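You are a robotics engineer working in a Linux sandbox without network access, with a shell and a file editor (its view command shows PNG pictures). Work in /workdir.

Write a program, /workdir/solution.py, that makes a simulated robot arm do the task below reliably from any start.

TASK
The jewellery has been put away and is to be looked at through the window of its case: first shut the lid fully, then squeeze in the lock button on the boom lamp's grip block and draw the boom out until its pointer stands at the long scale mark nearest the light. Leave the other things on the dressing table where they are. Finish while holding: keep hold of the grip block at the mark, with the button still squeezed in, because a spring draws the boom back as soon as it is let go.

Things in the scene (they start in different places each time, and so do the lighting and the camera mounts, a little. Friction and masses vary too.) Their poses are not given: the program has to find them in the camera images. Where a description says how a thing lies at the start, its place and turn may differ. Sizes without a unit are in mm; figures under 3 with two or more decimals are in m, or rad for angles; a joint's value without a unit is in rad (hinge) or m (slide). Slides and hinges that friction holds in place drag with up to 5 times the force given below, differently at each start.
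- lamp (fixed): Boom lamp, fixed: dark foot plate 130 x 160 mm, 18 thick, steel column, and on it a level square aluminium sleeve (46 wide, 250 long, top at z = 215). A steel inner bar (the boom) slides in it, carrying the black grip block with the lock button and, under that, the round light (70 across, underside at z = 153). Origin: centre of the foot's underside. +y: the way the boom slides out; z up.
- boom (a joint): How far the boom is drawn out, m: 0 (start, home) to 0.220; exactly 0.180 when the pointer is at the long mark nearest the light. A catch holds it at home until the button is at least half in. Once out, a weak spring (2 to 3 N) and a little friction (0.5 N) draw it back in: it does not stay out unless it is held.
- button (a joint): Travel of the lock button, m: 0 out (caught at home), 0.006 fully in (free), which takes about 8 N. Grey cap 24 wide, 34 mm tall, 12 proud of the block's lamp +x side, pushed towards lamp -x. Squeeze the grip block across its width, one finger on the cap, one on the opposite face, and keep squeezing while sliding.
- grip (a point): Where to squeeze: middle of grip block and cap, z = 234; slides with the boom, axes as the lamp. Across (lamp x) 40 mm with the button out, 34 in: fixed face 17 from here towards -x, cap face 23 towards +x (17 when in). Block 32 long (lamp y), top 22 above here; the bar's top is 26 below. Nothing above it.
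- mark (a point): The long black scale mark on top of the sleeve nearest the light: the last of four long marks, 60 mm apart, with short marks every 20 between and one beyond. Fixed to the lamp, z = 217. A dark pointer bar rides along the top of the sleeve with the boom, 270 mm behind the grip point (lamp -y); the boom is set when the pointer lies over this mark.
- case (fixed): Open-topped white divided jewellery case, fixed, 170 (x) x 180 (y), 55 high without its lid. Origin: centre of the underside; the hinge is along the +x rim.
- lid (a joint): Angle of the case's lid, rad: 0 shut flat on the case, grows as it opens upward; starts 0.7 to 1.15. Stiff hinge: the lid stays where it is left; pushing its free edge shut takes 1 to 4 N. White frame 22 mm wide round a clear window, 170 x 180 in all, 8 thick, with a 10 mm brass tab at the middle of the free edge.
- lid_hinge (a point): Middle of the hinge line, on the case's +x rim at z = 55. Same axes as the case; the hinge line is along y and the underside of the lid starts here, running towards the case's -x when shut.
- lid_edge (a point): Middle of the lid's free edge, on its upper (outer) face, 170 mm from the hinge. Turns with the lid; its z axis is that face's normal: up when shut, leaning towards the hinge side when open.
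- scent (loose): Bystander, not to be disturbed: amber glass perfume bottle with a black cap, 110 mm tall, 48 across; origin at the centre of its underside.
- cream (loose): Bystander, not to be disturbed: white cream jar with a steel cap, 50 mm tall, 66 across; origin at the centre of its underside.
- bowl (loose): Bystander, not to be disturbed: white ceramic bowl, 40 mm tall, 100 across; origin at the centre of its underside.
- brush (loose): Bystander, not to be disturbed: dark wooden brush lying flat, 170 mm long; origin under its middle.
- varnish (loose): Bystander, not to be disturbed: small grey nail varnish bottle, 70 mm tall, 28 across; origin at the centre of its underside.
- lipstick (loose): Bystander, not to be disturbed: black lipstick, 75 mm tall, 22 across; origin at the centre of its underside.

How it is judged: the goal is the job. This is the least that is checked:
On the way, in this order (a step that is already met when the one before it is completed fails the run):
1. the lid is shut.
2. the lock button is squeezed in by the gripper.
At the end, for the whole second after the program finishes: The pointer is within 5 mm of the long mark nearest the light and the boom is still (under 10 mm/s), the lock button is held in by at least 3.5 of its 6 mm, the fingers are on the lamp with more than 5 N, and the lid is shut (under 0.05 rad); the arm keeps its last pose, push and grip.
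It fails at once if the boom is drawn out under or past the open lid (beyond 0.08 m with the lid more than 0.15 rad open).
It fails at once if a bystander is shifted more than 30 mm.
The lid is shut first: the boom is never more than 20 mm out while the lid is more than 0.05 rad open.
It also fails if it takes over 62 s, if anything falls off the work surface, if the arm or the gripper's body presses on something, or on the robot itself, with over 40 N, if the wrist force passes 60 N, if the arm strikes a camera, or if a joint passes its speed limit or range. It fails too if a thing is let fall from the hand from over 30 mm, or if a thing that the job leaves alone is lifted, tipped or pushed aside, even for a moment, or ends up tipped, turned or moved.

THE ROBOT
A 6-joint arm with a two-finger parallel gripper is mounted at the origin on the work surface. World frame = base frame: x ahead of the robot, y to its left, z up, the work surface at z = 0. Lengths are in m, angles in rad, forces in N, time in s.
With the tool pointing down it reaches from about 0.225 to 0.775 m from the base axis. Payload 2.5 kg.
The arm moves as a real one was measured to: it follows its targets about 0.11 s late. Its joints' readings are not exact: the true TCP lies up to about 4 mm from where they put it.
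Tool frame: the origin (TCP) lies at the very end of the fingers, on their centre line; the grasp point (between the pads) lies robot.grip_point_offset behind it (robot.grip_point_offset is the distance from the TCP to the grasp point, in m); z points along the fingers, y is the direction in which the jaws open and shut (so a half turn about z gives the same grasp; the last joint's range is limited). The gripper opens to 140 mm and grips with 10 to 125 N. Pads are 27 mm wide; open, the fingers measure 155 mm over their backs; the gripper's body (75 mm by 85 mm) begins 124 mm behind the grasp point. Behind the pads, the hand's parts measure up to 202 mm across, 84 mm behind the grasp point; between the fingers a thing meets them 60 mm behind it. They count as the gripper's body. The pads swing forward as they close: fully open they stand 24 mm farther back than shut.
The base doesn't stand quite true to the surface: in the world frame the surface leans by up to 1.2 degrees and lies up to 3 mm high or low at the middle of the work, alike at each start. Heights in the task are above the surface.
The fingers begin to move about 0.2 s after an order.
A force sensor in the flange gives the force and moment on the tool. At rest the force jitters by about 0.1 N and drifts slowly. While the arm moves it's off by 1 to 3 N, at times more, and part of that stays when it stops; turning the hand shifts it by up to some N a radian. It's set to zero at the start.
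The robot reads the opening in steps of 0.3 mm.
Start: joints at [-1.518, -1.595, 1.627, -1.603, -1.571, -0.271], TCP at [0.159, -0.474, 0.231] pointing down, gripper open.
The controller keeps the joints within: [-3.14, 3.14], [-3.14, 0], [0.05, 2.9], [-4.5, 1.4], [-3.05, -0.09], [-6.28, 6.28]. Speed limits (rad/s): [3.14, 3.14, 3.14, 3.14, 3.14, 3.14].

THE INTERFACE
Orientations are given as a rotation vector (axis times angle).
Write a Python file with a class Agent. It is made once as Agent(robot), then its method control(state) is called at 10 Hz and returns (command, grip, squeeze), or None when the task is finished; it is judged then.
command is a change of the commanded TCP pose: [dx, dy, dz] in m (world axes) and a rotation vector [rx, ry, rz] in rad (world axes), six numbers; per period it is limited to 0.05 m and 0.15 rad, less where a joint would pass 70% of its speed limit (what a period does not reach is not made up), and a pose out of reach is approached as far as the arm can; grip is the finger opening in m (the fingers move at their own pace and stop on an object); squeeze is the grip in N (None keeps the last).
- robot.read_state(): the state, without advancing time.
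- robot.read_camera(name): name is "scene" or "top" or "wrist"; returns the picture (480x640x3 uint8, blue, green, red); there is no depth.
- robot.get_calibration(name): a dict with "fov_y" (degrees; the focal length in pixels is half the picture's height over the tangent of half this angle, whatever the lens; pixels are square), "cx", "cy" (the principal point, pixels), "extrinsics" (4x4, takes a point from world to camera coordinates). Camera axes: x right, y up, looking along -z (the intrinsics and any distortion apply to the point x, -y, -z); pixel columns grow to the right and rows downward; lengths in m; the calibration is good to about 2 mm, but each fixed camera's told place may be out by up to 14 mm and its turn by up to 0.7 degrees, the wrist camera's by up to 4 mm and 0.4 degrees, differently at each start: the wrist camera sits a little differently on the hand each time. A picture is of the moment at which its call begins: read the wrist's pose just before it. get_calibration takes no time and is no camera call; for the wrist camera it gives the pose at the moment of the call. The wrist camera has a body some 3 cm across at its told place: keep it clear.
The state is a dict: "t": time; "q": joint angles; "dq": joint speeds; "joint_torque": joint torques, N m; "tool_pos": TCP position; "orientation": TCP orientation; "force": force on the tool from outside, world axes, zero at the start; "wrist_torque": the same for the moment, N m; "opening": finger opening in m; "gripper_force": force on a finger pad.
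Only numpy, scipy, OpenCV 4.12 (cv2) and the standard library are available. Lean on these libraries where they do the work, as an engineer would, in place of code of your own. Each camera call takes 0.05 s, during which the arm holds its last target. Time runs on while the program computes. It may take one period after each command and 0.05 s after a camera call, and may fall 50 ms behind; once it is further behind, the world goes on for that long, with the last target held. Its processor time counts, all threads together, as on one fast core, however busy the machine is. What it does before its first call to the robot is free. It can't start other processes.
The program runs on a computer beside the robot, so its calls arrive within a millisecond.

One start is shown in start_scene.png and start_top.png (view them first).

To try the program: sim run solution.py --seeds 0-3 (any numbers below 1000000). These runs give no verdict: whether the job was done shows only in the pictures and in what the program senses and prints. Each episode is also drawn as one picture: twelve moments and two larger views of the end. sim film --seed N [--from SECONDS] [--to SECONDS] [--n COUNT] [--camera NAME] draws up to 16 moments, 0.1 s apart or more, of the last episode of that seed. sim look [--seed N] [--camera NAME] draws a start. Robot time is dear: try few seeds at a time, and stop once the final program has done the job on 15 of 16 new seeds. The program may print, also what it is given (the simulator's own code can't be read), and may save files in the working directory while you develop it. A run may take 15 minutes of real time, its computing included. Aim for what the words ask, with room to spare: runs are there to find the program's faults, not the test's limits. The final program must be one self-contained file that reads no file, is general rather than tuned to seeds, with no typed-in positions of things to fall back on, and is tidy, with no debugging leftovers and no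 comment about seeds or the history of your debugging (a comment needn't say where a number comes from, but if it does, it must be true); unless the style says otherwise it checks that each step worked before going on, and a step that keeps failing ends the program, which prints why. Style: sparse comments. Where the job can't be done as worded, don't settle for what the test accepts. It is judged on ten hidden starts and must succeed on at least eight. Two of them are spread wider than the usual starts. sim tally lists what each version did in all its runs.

View /workdir/start_scene.png

View /workdir/start_top.png

```bash
cd /workdir; ls -la; sim --help; nproc; python3 -c "import cv2,scipy,numpy;print(cv2.__version__,scipy.__version__,numpy.__version__)"
```

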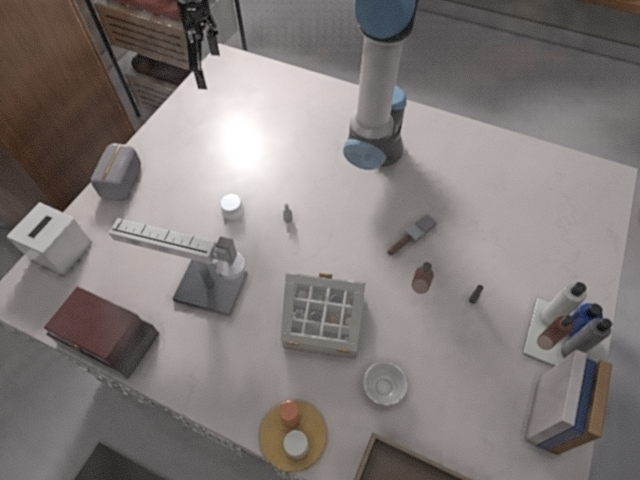

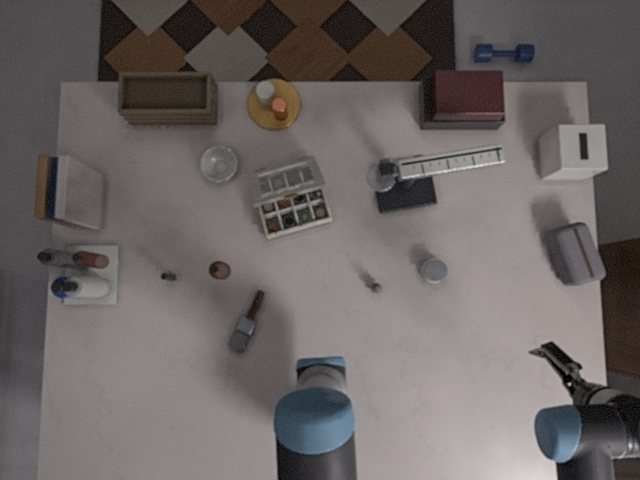

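```text
total 816
drwxr-xr-x  3 agent agent   4096 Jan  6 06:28 .
drwxr-xr-x 23 root  root    4096 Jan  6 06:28 ..
drwxr-xr-x  2 agent agent   4096 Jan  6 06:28 pics
-rw-r--r--  1 agent agent 405900 Jan  1  1970 start_scene.png
-rw-r--r--  1 agent agent 413646 Jan  1  1970 start_top.png
usage: sim [-h] {run,look,film,tally} ...

positional arguments:
  {run,look,film,tally}

options:
  -h, --help            show this help message and exit
4
4.12.0 1.16.1 2.3.5
```

```bash
cd /workdir; sim run --help; sim look --help; sim film --help; sim tally; ls pics; for s in 0 1 2 3; do sim look --seed $s --camera top; done; ls pics
```

```text
usage: sim run [-h] [--seeds SEEDS] [--film] program

positional arguments:
  program

options:
  -h, --help     show this help message and exit
  --seeds SEEDS
  --film
usage: sim look [-h] [--seed SEED] [--camera CAMERA]

options:
  -h, --help       show this help message and exit
  --seed SEED
  --camera CAMERA
usage: sim film [-h] [--seed SEED] [--from START] [--to STOP] [--n N]
                [--camera CAMERA]

options:
  -h, --help       show this help message and exit
  --seed SEED
  --from START
  --to STOP
  --n N
  --camera CAMERA
no runs yet
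picture: /workdir/pics/look_1.png
picture: /workdir/pics/look_2.png
picture: /workdir/pics/look_3.png
picture: /workdir/pics/look_4.png
look_1.png
look_2.png
look_3.png
look_4.png
```

```bash
cd /workdir; for s in 4 5 6 7 8 9 10 11; do sim look --seed $s --camera top; done; sim look --seed 0 --camera wrist;  python3 -c "
import cv2,numpy as np
I=[cv2.imread(f'pics/look_{i}.png') for i in range(1,13)]
print(I[0].shape)
cv2.imwrite('m1.png',np.vstack([np.hstack(I[0:3]),np.hstack(I[3:6])]))
cv2.imwrite('m2.png',np.vstack([np.hstack(I[6:9]),np.hstack(I[9:12])]))
"
```

View /workdir/m1.png

View /workdir/m2.png

View /workdir/pics/look_13.png

```text
picture: /workdir/pics/look_5.png
picture: /workdir/pics/look_6.png
picture: /workdir/pics/look_7.png
picture: /workdir/pics/look_8.png
picture: /workdir/pics/look_9.png
picture: /workdir/pics/look_10.png
picture: /workdir/pics/look_11.png
picture: /workdir/pics/look_12.png
picture: /workdir/pics/look_13.png
(480, 640, 3)
```

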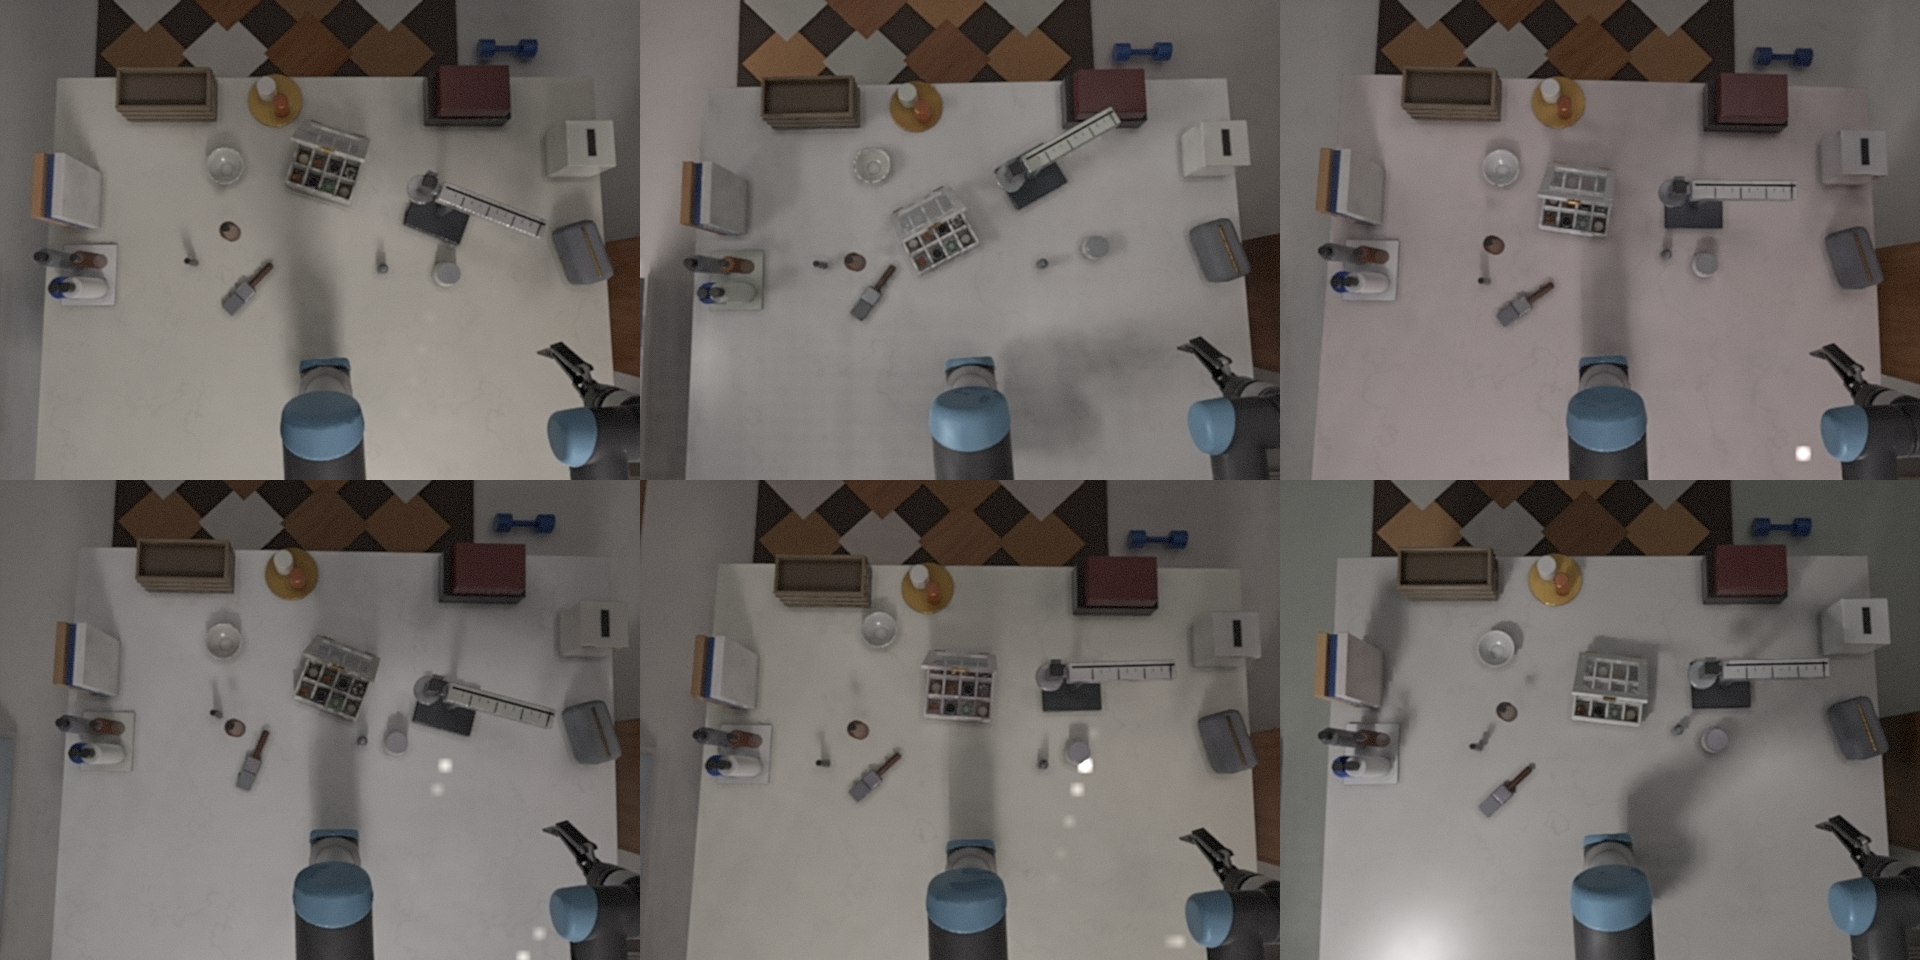

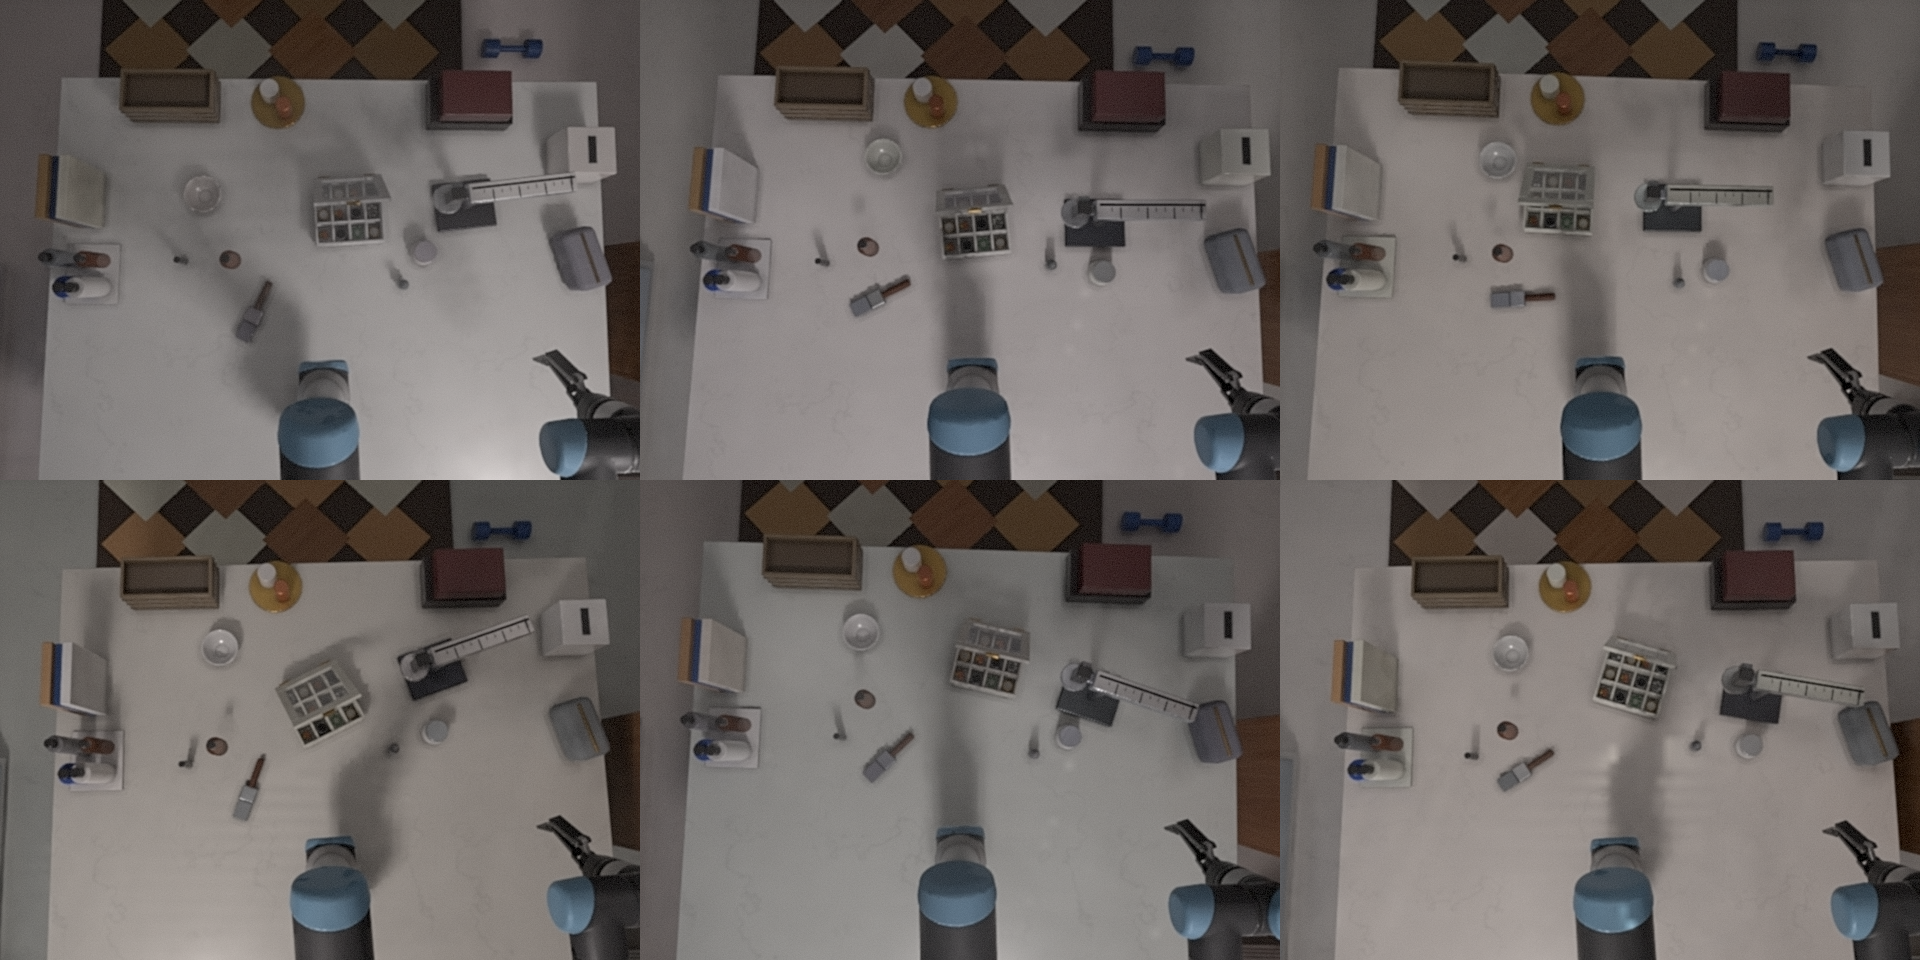

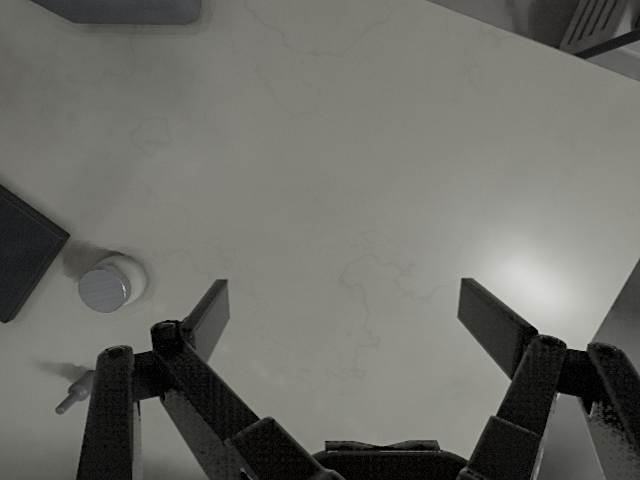

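```bash
cd /workdir; mkdir -p d; cat > probe.py <<'E'
import numpy as np, pickle, time
class Agent:
    def __init__(s, robot):
        s.r=robot
    def control(s, st):
        np.set_printoptions(precision=4,suppress=True)
        print(st, s.r.grip_point_offset, [a for a in dir(s.r) if a[0]!='_'])
        D={}
        for c in ['top','scene','wrist']:
            k=s.r.get_calibration(c); print(c,k); D[c]=(s.r.read_camera(c),k)
        D['st']=st
        pickle.dump(D,open('d/probe.pk','wb'))
        return None
E
sim run probe.py --seeds 0
```

```text
seed 0: ran (1.45 s)
  peaks (forces smoothed over 0.04 s; joint_speed as a share of its limit): {'wrist_N': 0.03, 'joint_speed': 0.0}
  printed:
    {'t': 0.0, 'q': array([-1.5183, -1.5945,  1.6272, -1.6035, -1.5708, -0.2713]), 'dq': array([ 0.0007, -0.0006, -0.0004,  0.0004, -0.0004,  0.    ]), 'joint_torque': array([  0.3939, -22.489 , -23.7149,  -2.6514,   0.0265,   0.0027]), 'tool_pos': array([ 0.1591, -0.474 ,  0.2312]), 'orientation': array([ 2.5505, -1.8343, -0.    ]), 'force': array([0., 0., 0.]), 'wrist_torque': array([-0.    , -0.0007,  0.0004]), 'gripper_force': 0.0, 'opening': 0.140007} 0.0188 ['IKError', 'get_calibration', 'grip_point_offset', 'read_camera', 'read_state']
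    top {'fov_y': 53.04049064769262, 'cx': 318.28511986268774, 'cy': 240.5752242556282, 'extrinsics': array([[-0.013 , -0.9999,  0.0058,  0.0292],
           [ 0.996 , -0.0124,  0.0886, -0.4948],
           [-0.0885,  0.0069,  0.9961, -1.2558],
           [ 0.    ,  0.    ,  0.    ,  1.    ]])}
    scene {'fov_y': 52.844915263465744, 'cx': 322.5239031013106, 'cy': 241.3566022345351, 'extrinsics': array([[-0.4506,  0.8926,  0.0157,  0.1671],
           [-0.7529, -0.3895,  0.5304,  0.2803],
           [ 0.4796,  0.2272,  0.8476, -1.5378],
           [ 0.    ,  0.    ,  0.    ,  1.    ]])}
    wrist {'fov_y': 68.82319229205638, 'cx': 315.86756962199775, 'cy': 242.3550189606314, 'extrinsics': array([[-0.9481, -0.3179, -0.0003,  0.0166],
           [ 0.3077, -0.9176, -0.2517, -0.4498],
           [ 0.0798, -0.2388,  0.9678, -0.5878],
           [ 0.    ,  0.    ,  0.    ,  1.    ]])}
1 run
```

```bash
cd /workdir; cat > probe.py <<'E'
import numpy as np, pickle, time
from scipy.spatial.transform import Rotation as Ro
class Agent:
    def __init__(s, robot):
        s.r=robot; s.g=s.run(); s.D=[]
    def control(s, st):
        s.st=st
        return next(s.g,None)
    def snap(s,c):
        st=s.r.read_state(); k=s.r.get_calibration(c); s.D.append((c,s.r.read_camera(c),k,st))
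    def go(s,p,R,v=0.3):
        p=np.array(p); d=p-s.p; w=(R*s.R.inv()).as_rotvec()
        n=int(max(np.linalg.norm(d)/v*15,np.linalg.norm(w)*15,3))+1
        u=np.linspace(0,1,n+1); u=np.diff(u*u*(3-2*u))
        for a in u: yield np.r_[d*a,w*a],0.14,None
        s.p=p;s.R=R
        for i in range(5): yield np.zeros(6),0.14,None
        print(s.st['t'],s.st['tool_pos']-p,s.st['q'],s.st['force'])
    def run(s):
        np.set_printoptions(precision=4,suppress=True)
        s.p=s.st['tool_pos'].copy(); s.R=Ro.from_rotvec(s.st['orientation'])
        s.snap('top'); s.snap('scene')
        R=Ro.from_matrix(np.array([[0,-1,0],[-1,0,0],[0,0,-1.]]).T)
        yield from s.go([0.25,-0.42,0.33],R)
        for p in [(0.56,-0.25,0.33),(0.58,-0.13,0.31),(0.62,0.06,0.3),(0.50,0.08,0.27)]:
            yield from s.go(p,R); s.snap('wrist')
        s.snap('top'); s.snap('scene')
        pickle.dump(s.D,open('d/p_%d.pk'%int(s.D[0][2]['cx']*1000),'wb'))
E
sim run probe.py --seeds 0-2; ls -tr d; python3 -c "
import cv2,numpy as np,pickle,glob,os
for i,f in enumerate(sorted(glob.glob('d/p_*'),key=os.path.getmtime)):
    D=pickle.load(open(f,'rb'));I=[d[1] for d in D]
    cv2.imwrite(f'm{i}.png',np.vstack([np.hstack(I[2:5]),np.hstack(I[5:8])]))
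"
```

View /workdir/m0.png

View /workdir/m1.png

View /workdir/m2.png

```text
seed 0: ran (9.2 s)
  peaks (forces smoothed over 0.04 s; joint_speed as a share of its limit): {'wrist_N': 1.38, 'joint_speed': 0.31}
  printed:
    1.4 [ 0.  0. -0.] [-1.3116 -1.6     1.3787 -1.3495 -1.5708  0.2592] [ 1.7597 -0.4622 -0.5853]
    3.7 [-0.  0. -0.] [-0.6402 -1.2838  1.0173 -1.3043 -1.5708  0.9306] [ 0.563  -0.437  -0.0944]
    4.95 [-0.  0.  0.] [-0.4479 -1.3463  1.1497 -1.3743 -1.5708  1.1229] [ 1.0336 -0.5631 -0.1696]
    6.5 [-0.  0. -0.] [-0.1203 -1.2762  1.0859 -1.3804 -1.5708  1.4505] [ 1.7423 -0.2113 -0.6726]
    7.75 [0. 0. 0.] [-0.1092 -1.5775  1.5114 -1.5047 -1.5708  1.4616] [ 1.9979 -0.5864 -0.6336]
seed 1: ran (9.2 s)
  peaks (forces smoothed over 0.04 s; joint_speed as a share of its limit): {'wrist_N': 1.38, 'joint_speed': 0.31}
  printed:
    1.4 [-0. -0. -0.] [-1.3116 -1.6     1.3787 -1.3495 -1.5708  0.2592] [-1.0044 -0.6409  0.4863]
    3.7 [-0.  0. -0.] [-0.6402 -1.2838  1.0173 -1.3043 -1.5708  0.9306] [-1.3272 -0.2108  0.0142]
    4.95 [-0.  0. -0.] [-0.4479 -1.3462  1.1497 -1.3743 -1.5708  1.1229] [-0.9572 -0.5658  0.2189]
    6.5 [-0.  0. -0.] [-0.1203 -1.2762  1.0859 -1.3804 -1.5708  1.4505] [-1.4671 -0.2902 -0.1841]
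    7.75 [-0.  0.  0.] [-0.1092 -1.5775  1.5114 -1.5047 -1.5708  1.4616] [-0.9615 -0.617   0.4191]
seed 2: ran (9.2 s)
  peaks (forces smoothed over 0.04 s; joint_speed as a share of its limit): {'wrist_N': 1.38, 'joint_speed': 0.31}
  printed:
    1.4 [-0. -0. -0.] [-1.3116 -1.6     1.3787 -1.3495 -1.5708  0.2592] [-0.4142 -0.8854  0.747 ]
    3.7 [-0.  0. -0.] [-0.6402 -1.2838  1.0173 -1.3043 -1.5708  0.9306] [-0.0238 -1.0895  0.5048]
    4.95 [ 0. -0. -0.] [-0.4479 -1.3462  1.1497 -1.3743 -1.5708  1.1229] [-0.0821 -0.5708  0.4755]
    6.5 [-0.  0. -0.] [-0.1203 -1.2762  1.0859 -1.3804 -1.5708  1.4504] [ 0.0216 -1.1843 -0.4777]
    7.75 [0. 0. 0.] [-0.1092 -1.5775  1.5114 -1.5047 -1.5708  1.4616] [-0.3662 -0.1891 -0.4648]
seed 0 drawn, picture: /workdir/pics/film_4_0.png
seed 1 drawn, picture: /workdir/pics/film_4_1.png
seed 2 drawn, picture: /workdir/pics/film_4_2.png
3 run
probe.pk
p_318285.pk
```

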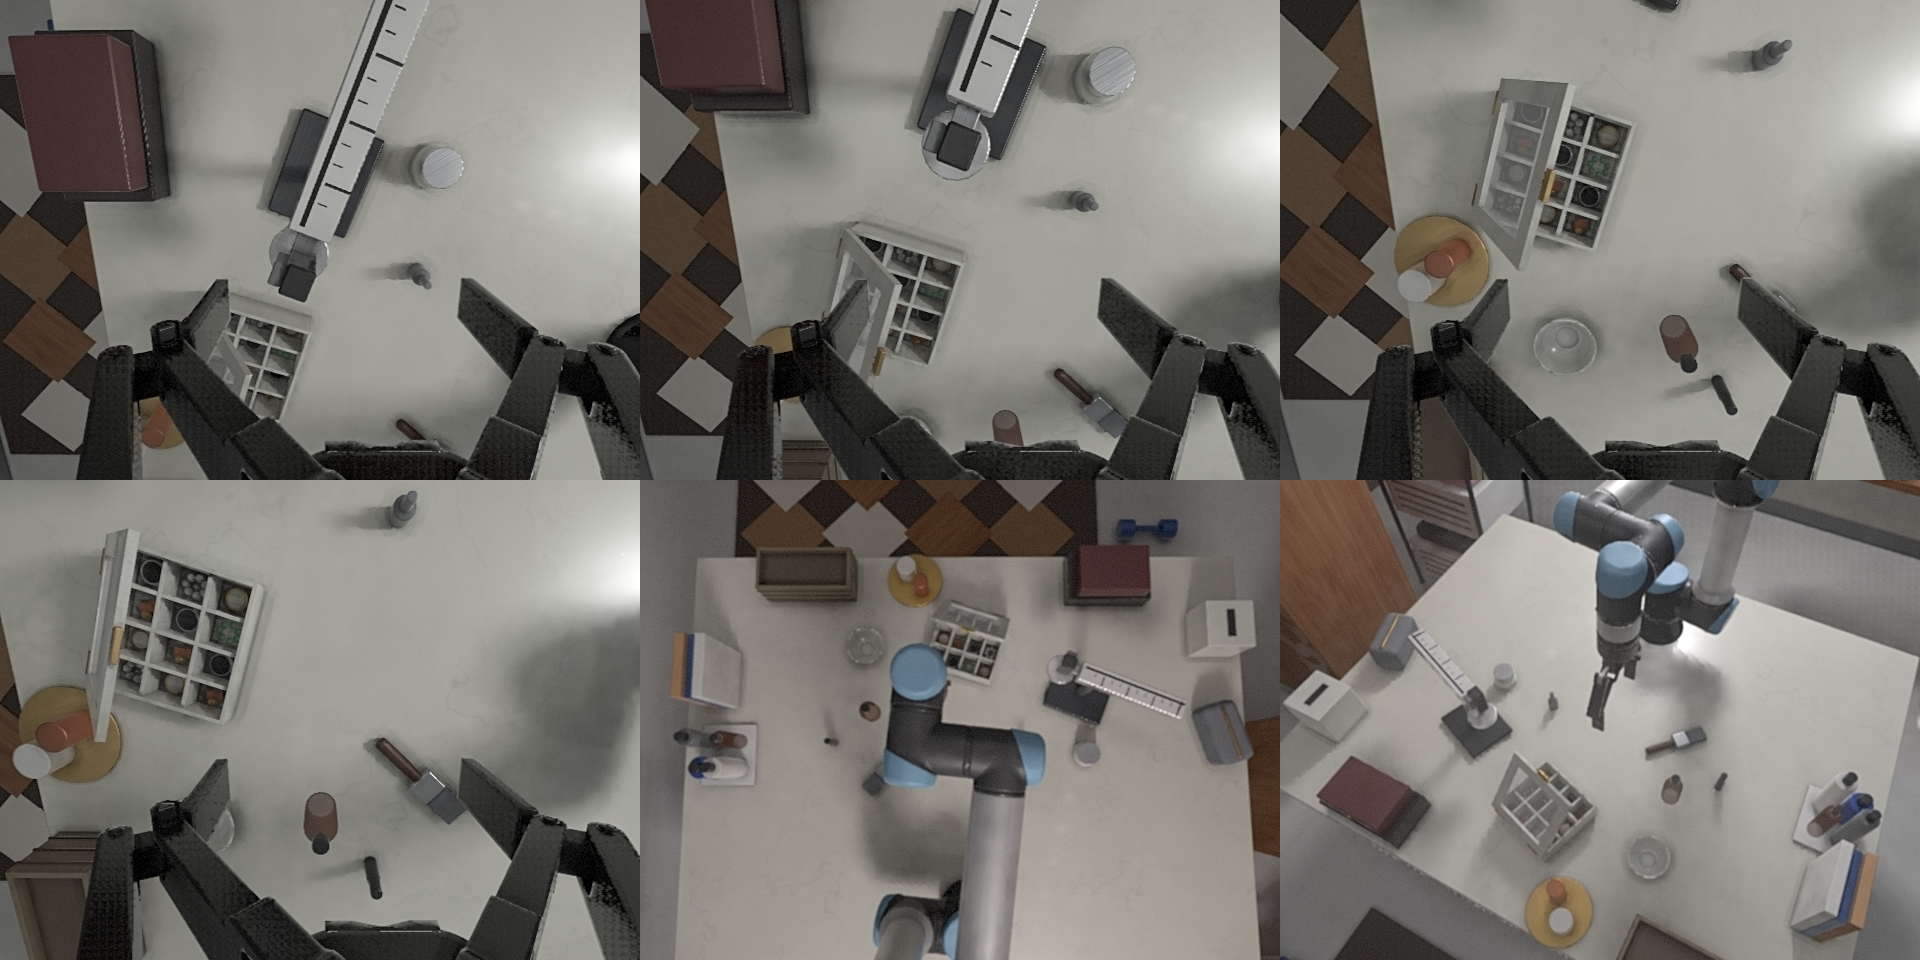

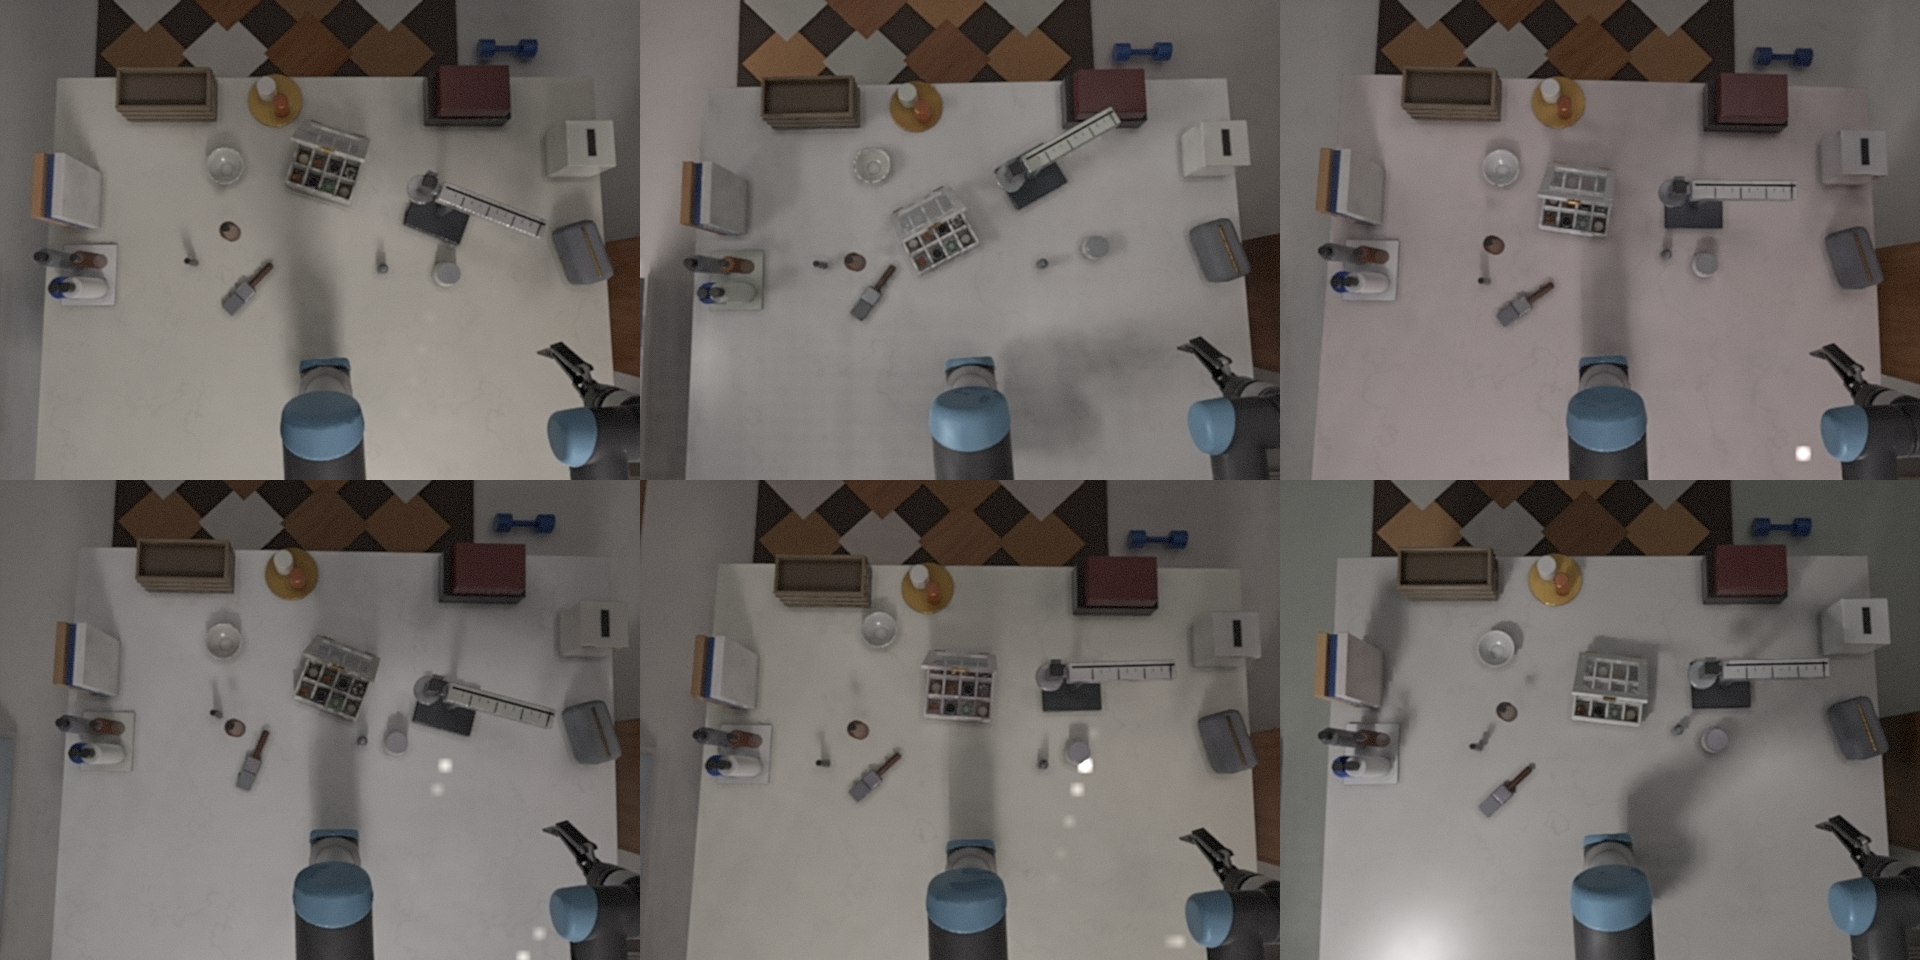

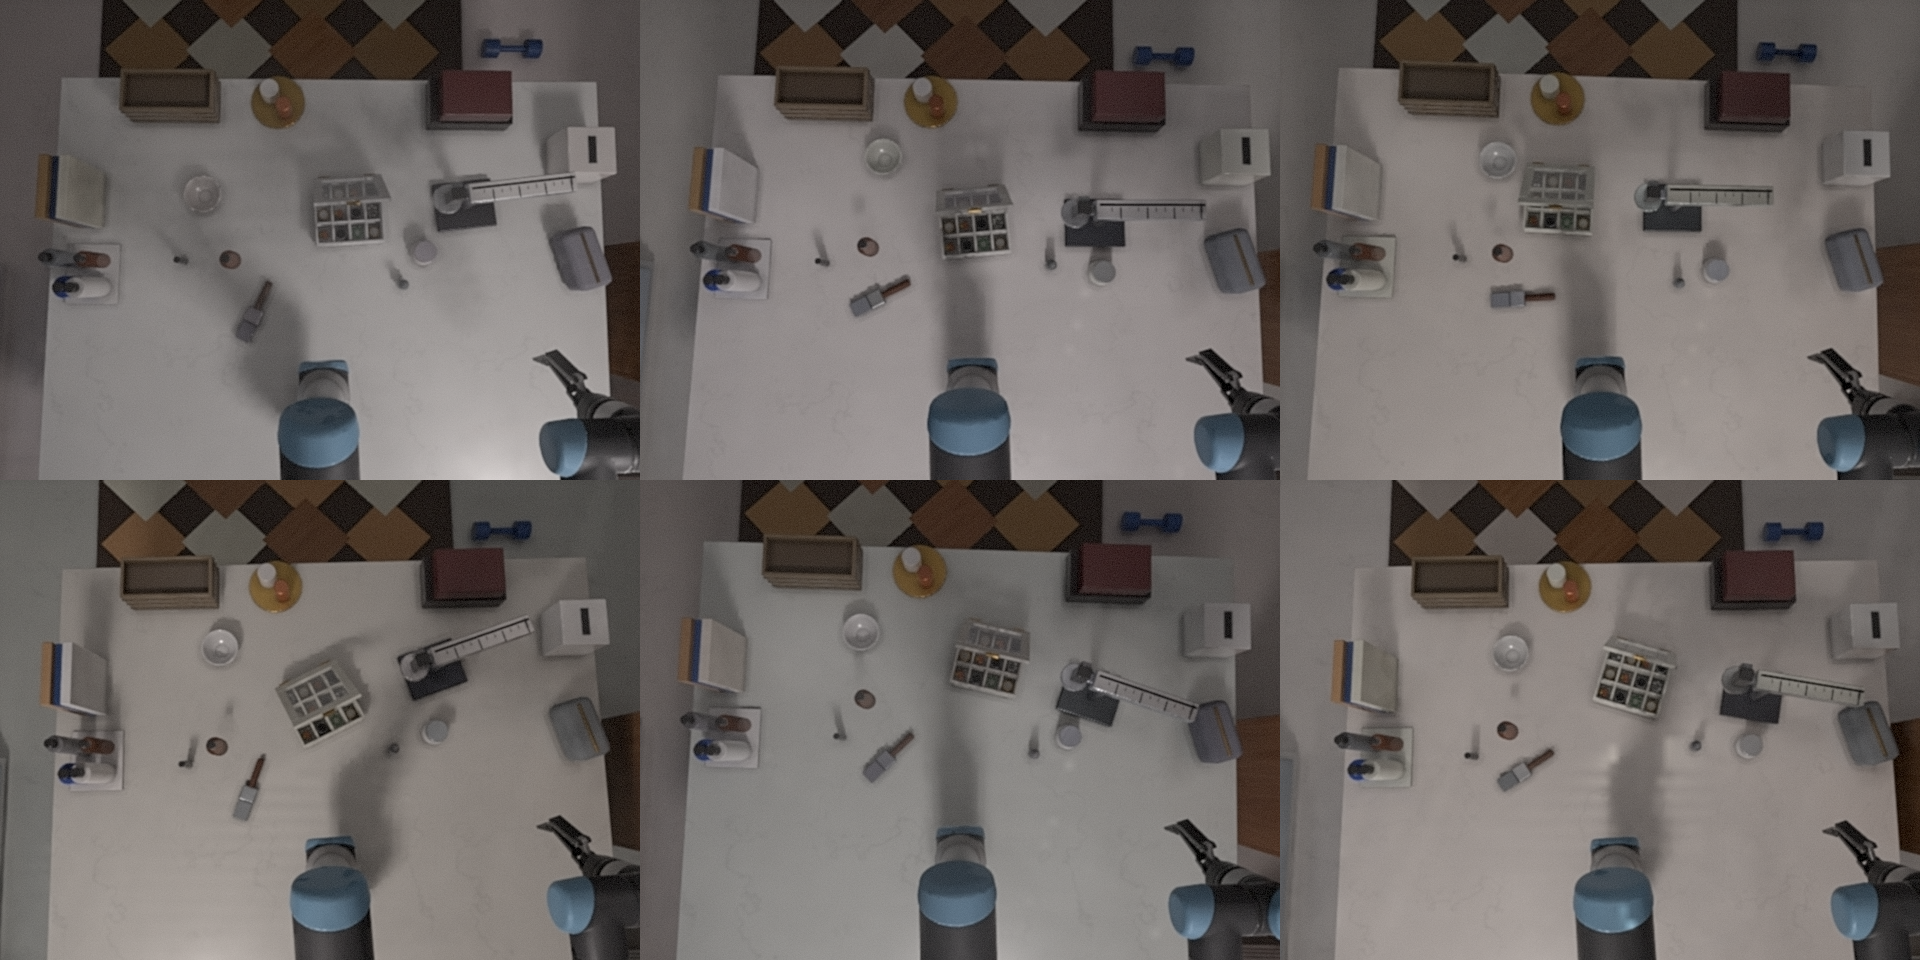

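```bash
cd /workdir; cat > u.py <<'E'
import cv2,numpy as np,pickle,glob
def proj(k,P):
    E=k['extrinsics']; c=P@E[:3,:3].T+E[:3,3]; f=240/np.tan(np.radians(k['fov_y'])/2)
    return np.stack([k['cx']+f*c[...,0]/-c[...,2],k['cy']+f*c[...,1]/c[...,2]],-1)
def back(k,uv,z):
    E=np.linalg.inv(k['extrinsics']);f=240/np.tan(np.radians(k['fov_y'])/2)
    d=E[:3,:3]@[(uv[0]-k['cx'])/f,-(uv[1]-k['cy'])/f,-1]; return E[:3,3]+d*(z-E[2,3])/d[2]
def rect(im,k,o,yaw,z,xr,yr,res):
    x,y=np.meshgrid(np.arange(*xr,res),np.arange(*yr,res),indexing='ij')
    c,s=np.cos(yaw),np.sin(yaw)
    uv=proj(k,np.stack([o[0]+c*x-s*y,o[1]+s*x+c*y,z+0*x],-1)).astype('f4')
    return cv2.remap(im,uv[...,0],uv[...,1],cv2.INTER_CUBIC)
E
python3 -c "
from u import *
D=pickle.load(open('d/p_318285.pk','rb'))
a=back(D[2][2],(313,235),.215);b=back(D[2][2],(404,0),.215);g=back(D[3][2],(318,148),.256);print(a,b,g)
yaw=np.arctan2(*(a-b)[[1,0]])-np.pi/2;print(yaw)
R=[rect(D[i][1],D[i][2],g,yaw,z,(-.06,.06),(-.34,.06),.00025) for i,z in [(2,.216),(3,.216),(3,.256),(0,.216)]]
for r in R:
  for j in range(0,1600,80): cv2.line(r,(j,0),(j,25),(0,0,255))
  for j in range(0,480,40): cv2.line(r,(0,j),(25,j),(0,0,255))
cv2.imwrite('a.png',np.vstack(R))
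a=back(D[5][2],(262,107),.055);b=back(D[5][2],(222,240),.055);print(a,b,np.linalg.norm(a-b))
yaw=np.arctan2(*(b-a)[[1,0]])-np.pi/2;print(yaw)
R=[rect(D[i][1],D[i][2],(a+b)/2,yaw,.055,(-.02,.22),(-.12,.12),.0004) for i in [5,4,0]]
C=[cv2.resize(D[i][1][y:y+225,x:x+225],(600,600),interpolation=cv2.INTER_CUBIC) for i,x,y in [(5,60,40),(4,160,60),(3,150,200)]]
cv2.imwrite('b.png',np.vstack([np.hstack([r[:600,:600] for r in R]),np.hstack(C)]))
"
```

View /workdir/a.png

View /workdir/b.png

```text
[ 0.57926839 -0.25255239  0.215     ] [ 0.50159908 -0.45739516  0.215     ] [ 0.5947395  -0.21565966  0.256     ]
-0.3624176109514703
[ 0.57984093 -0.05368538  0.055     ] [0.63788849 0.10785398 0.055     ] 0.17165222192950647
-0.3449711869048835
```

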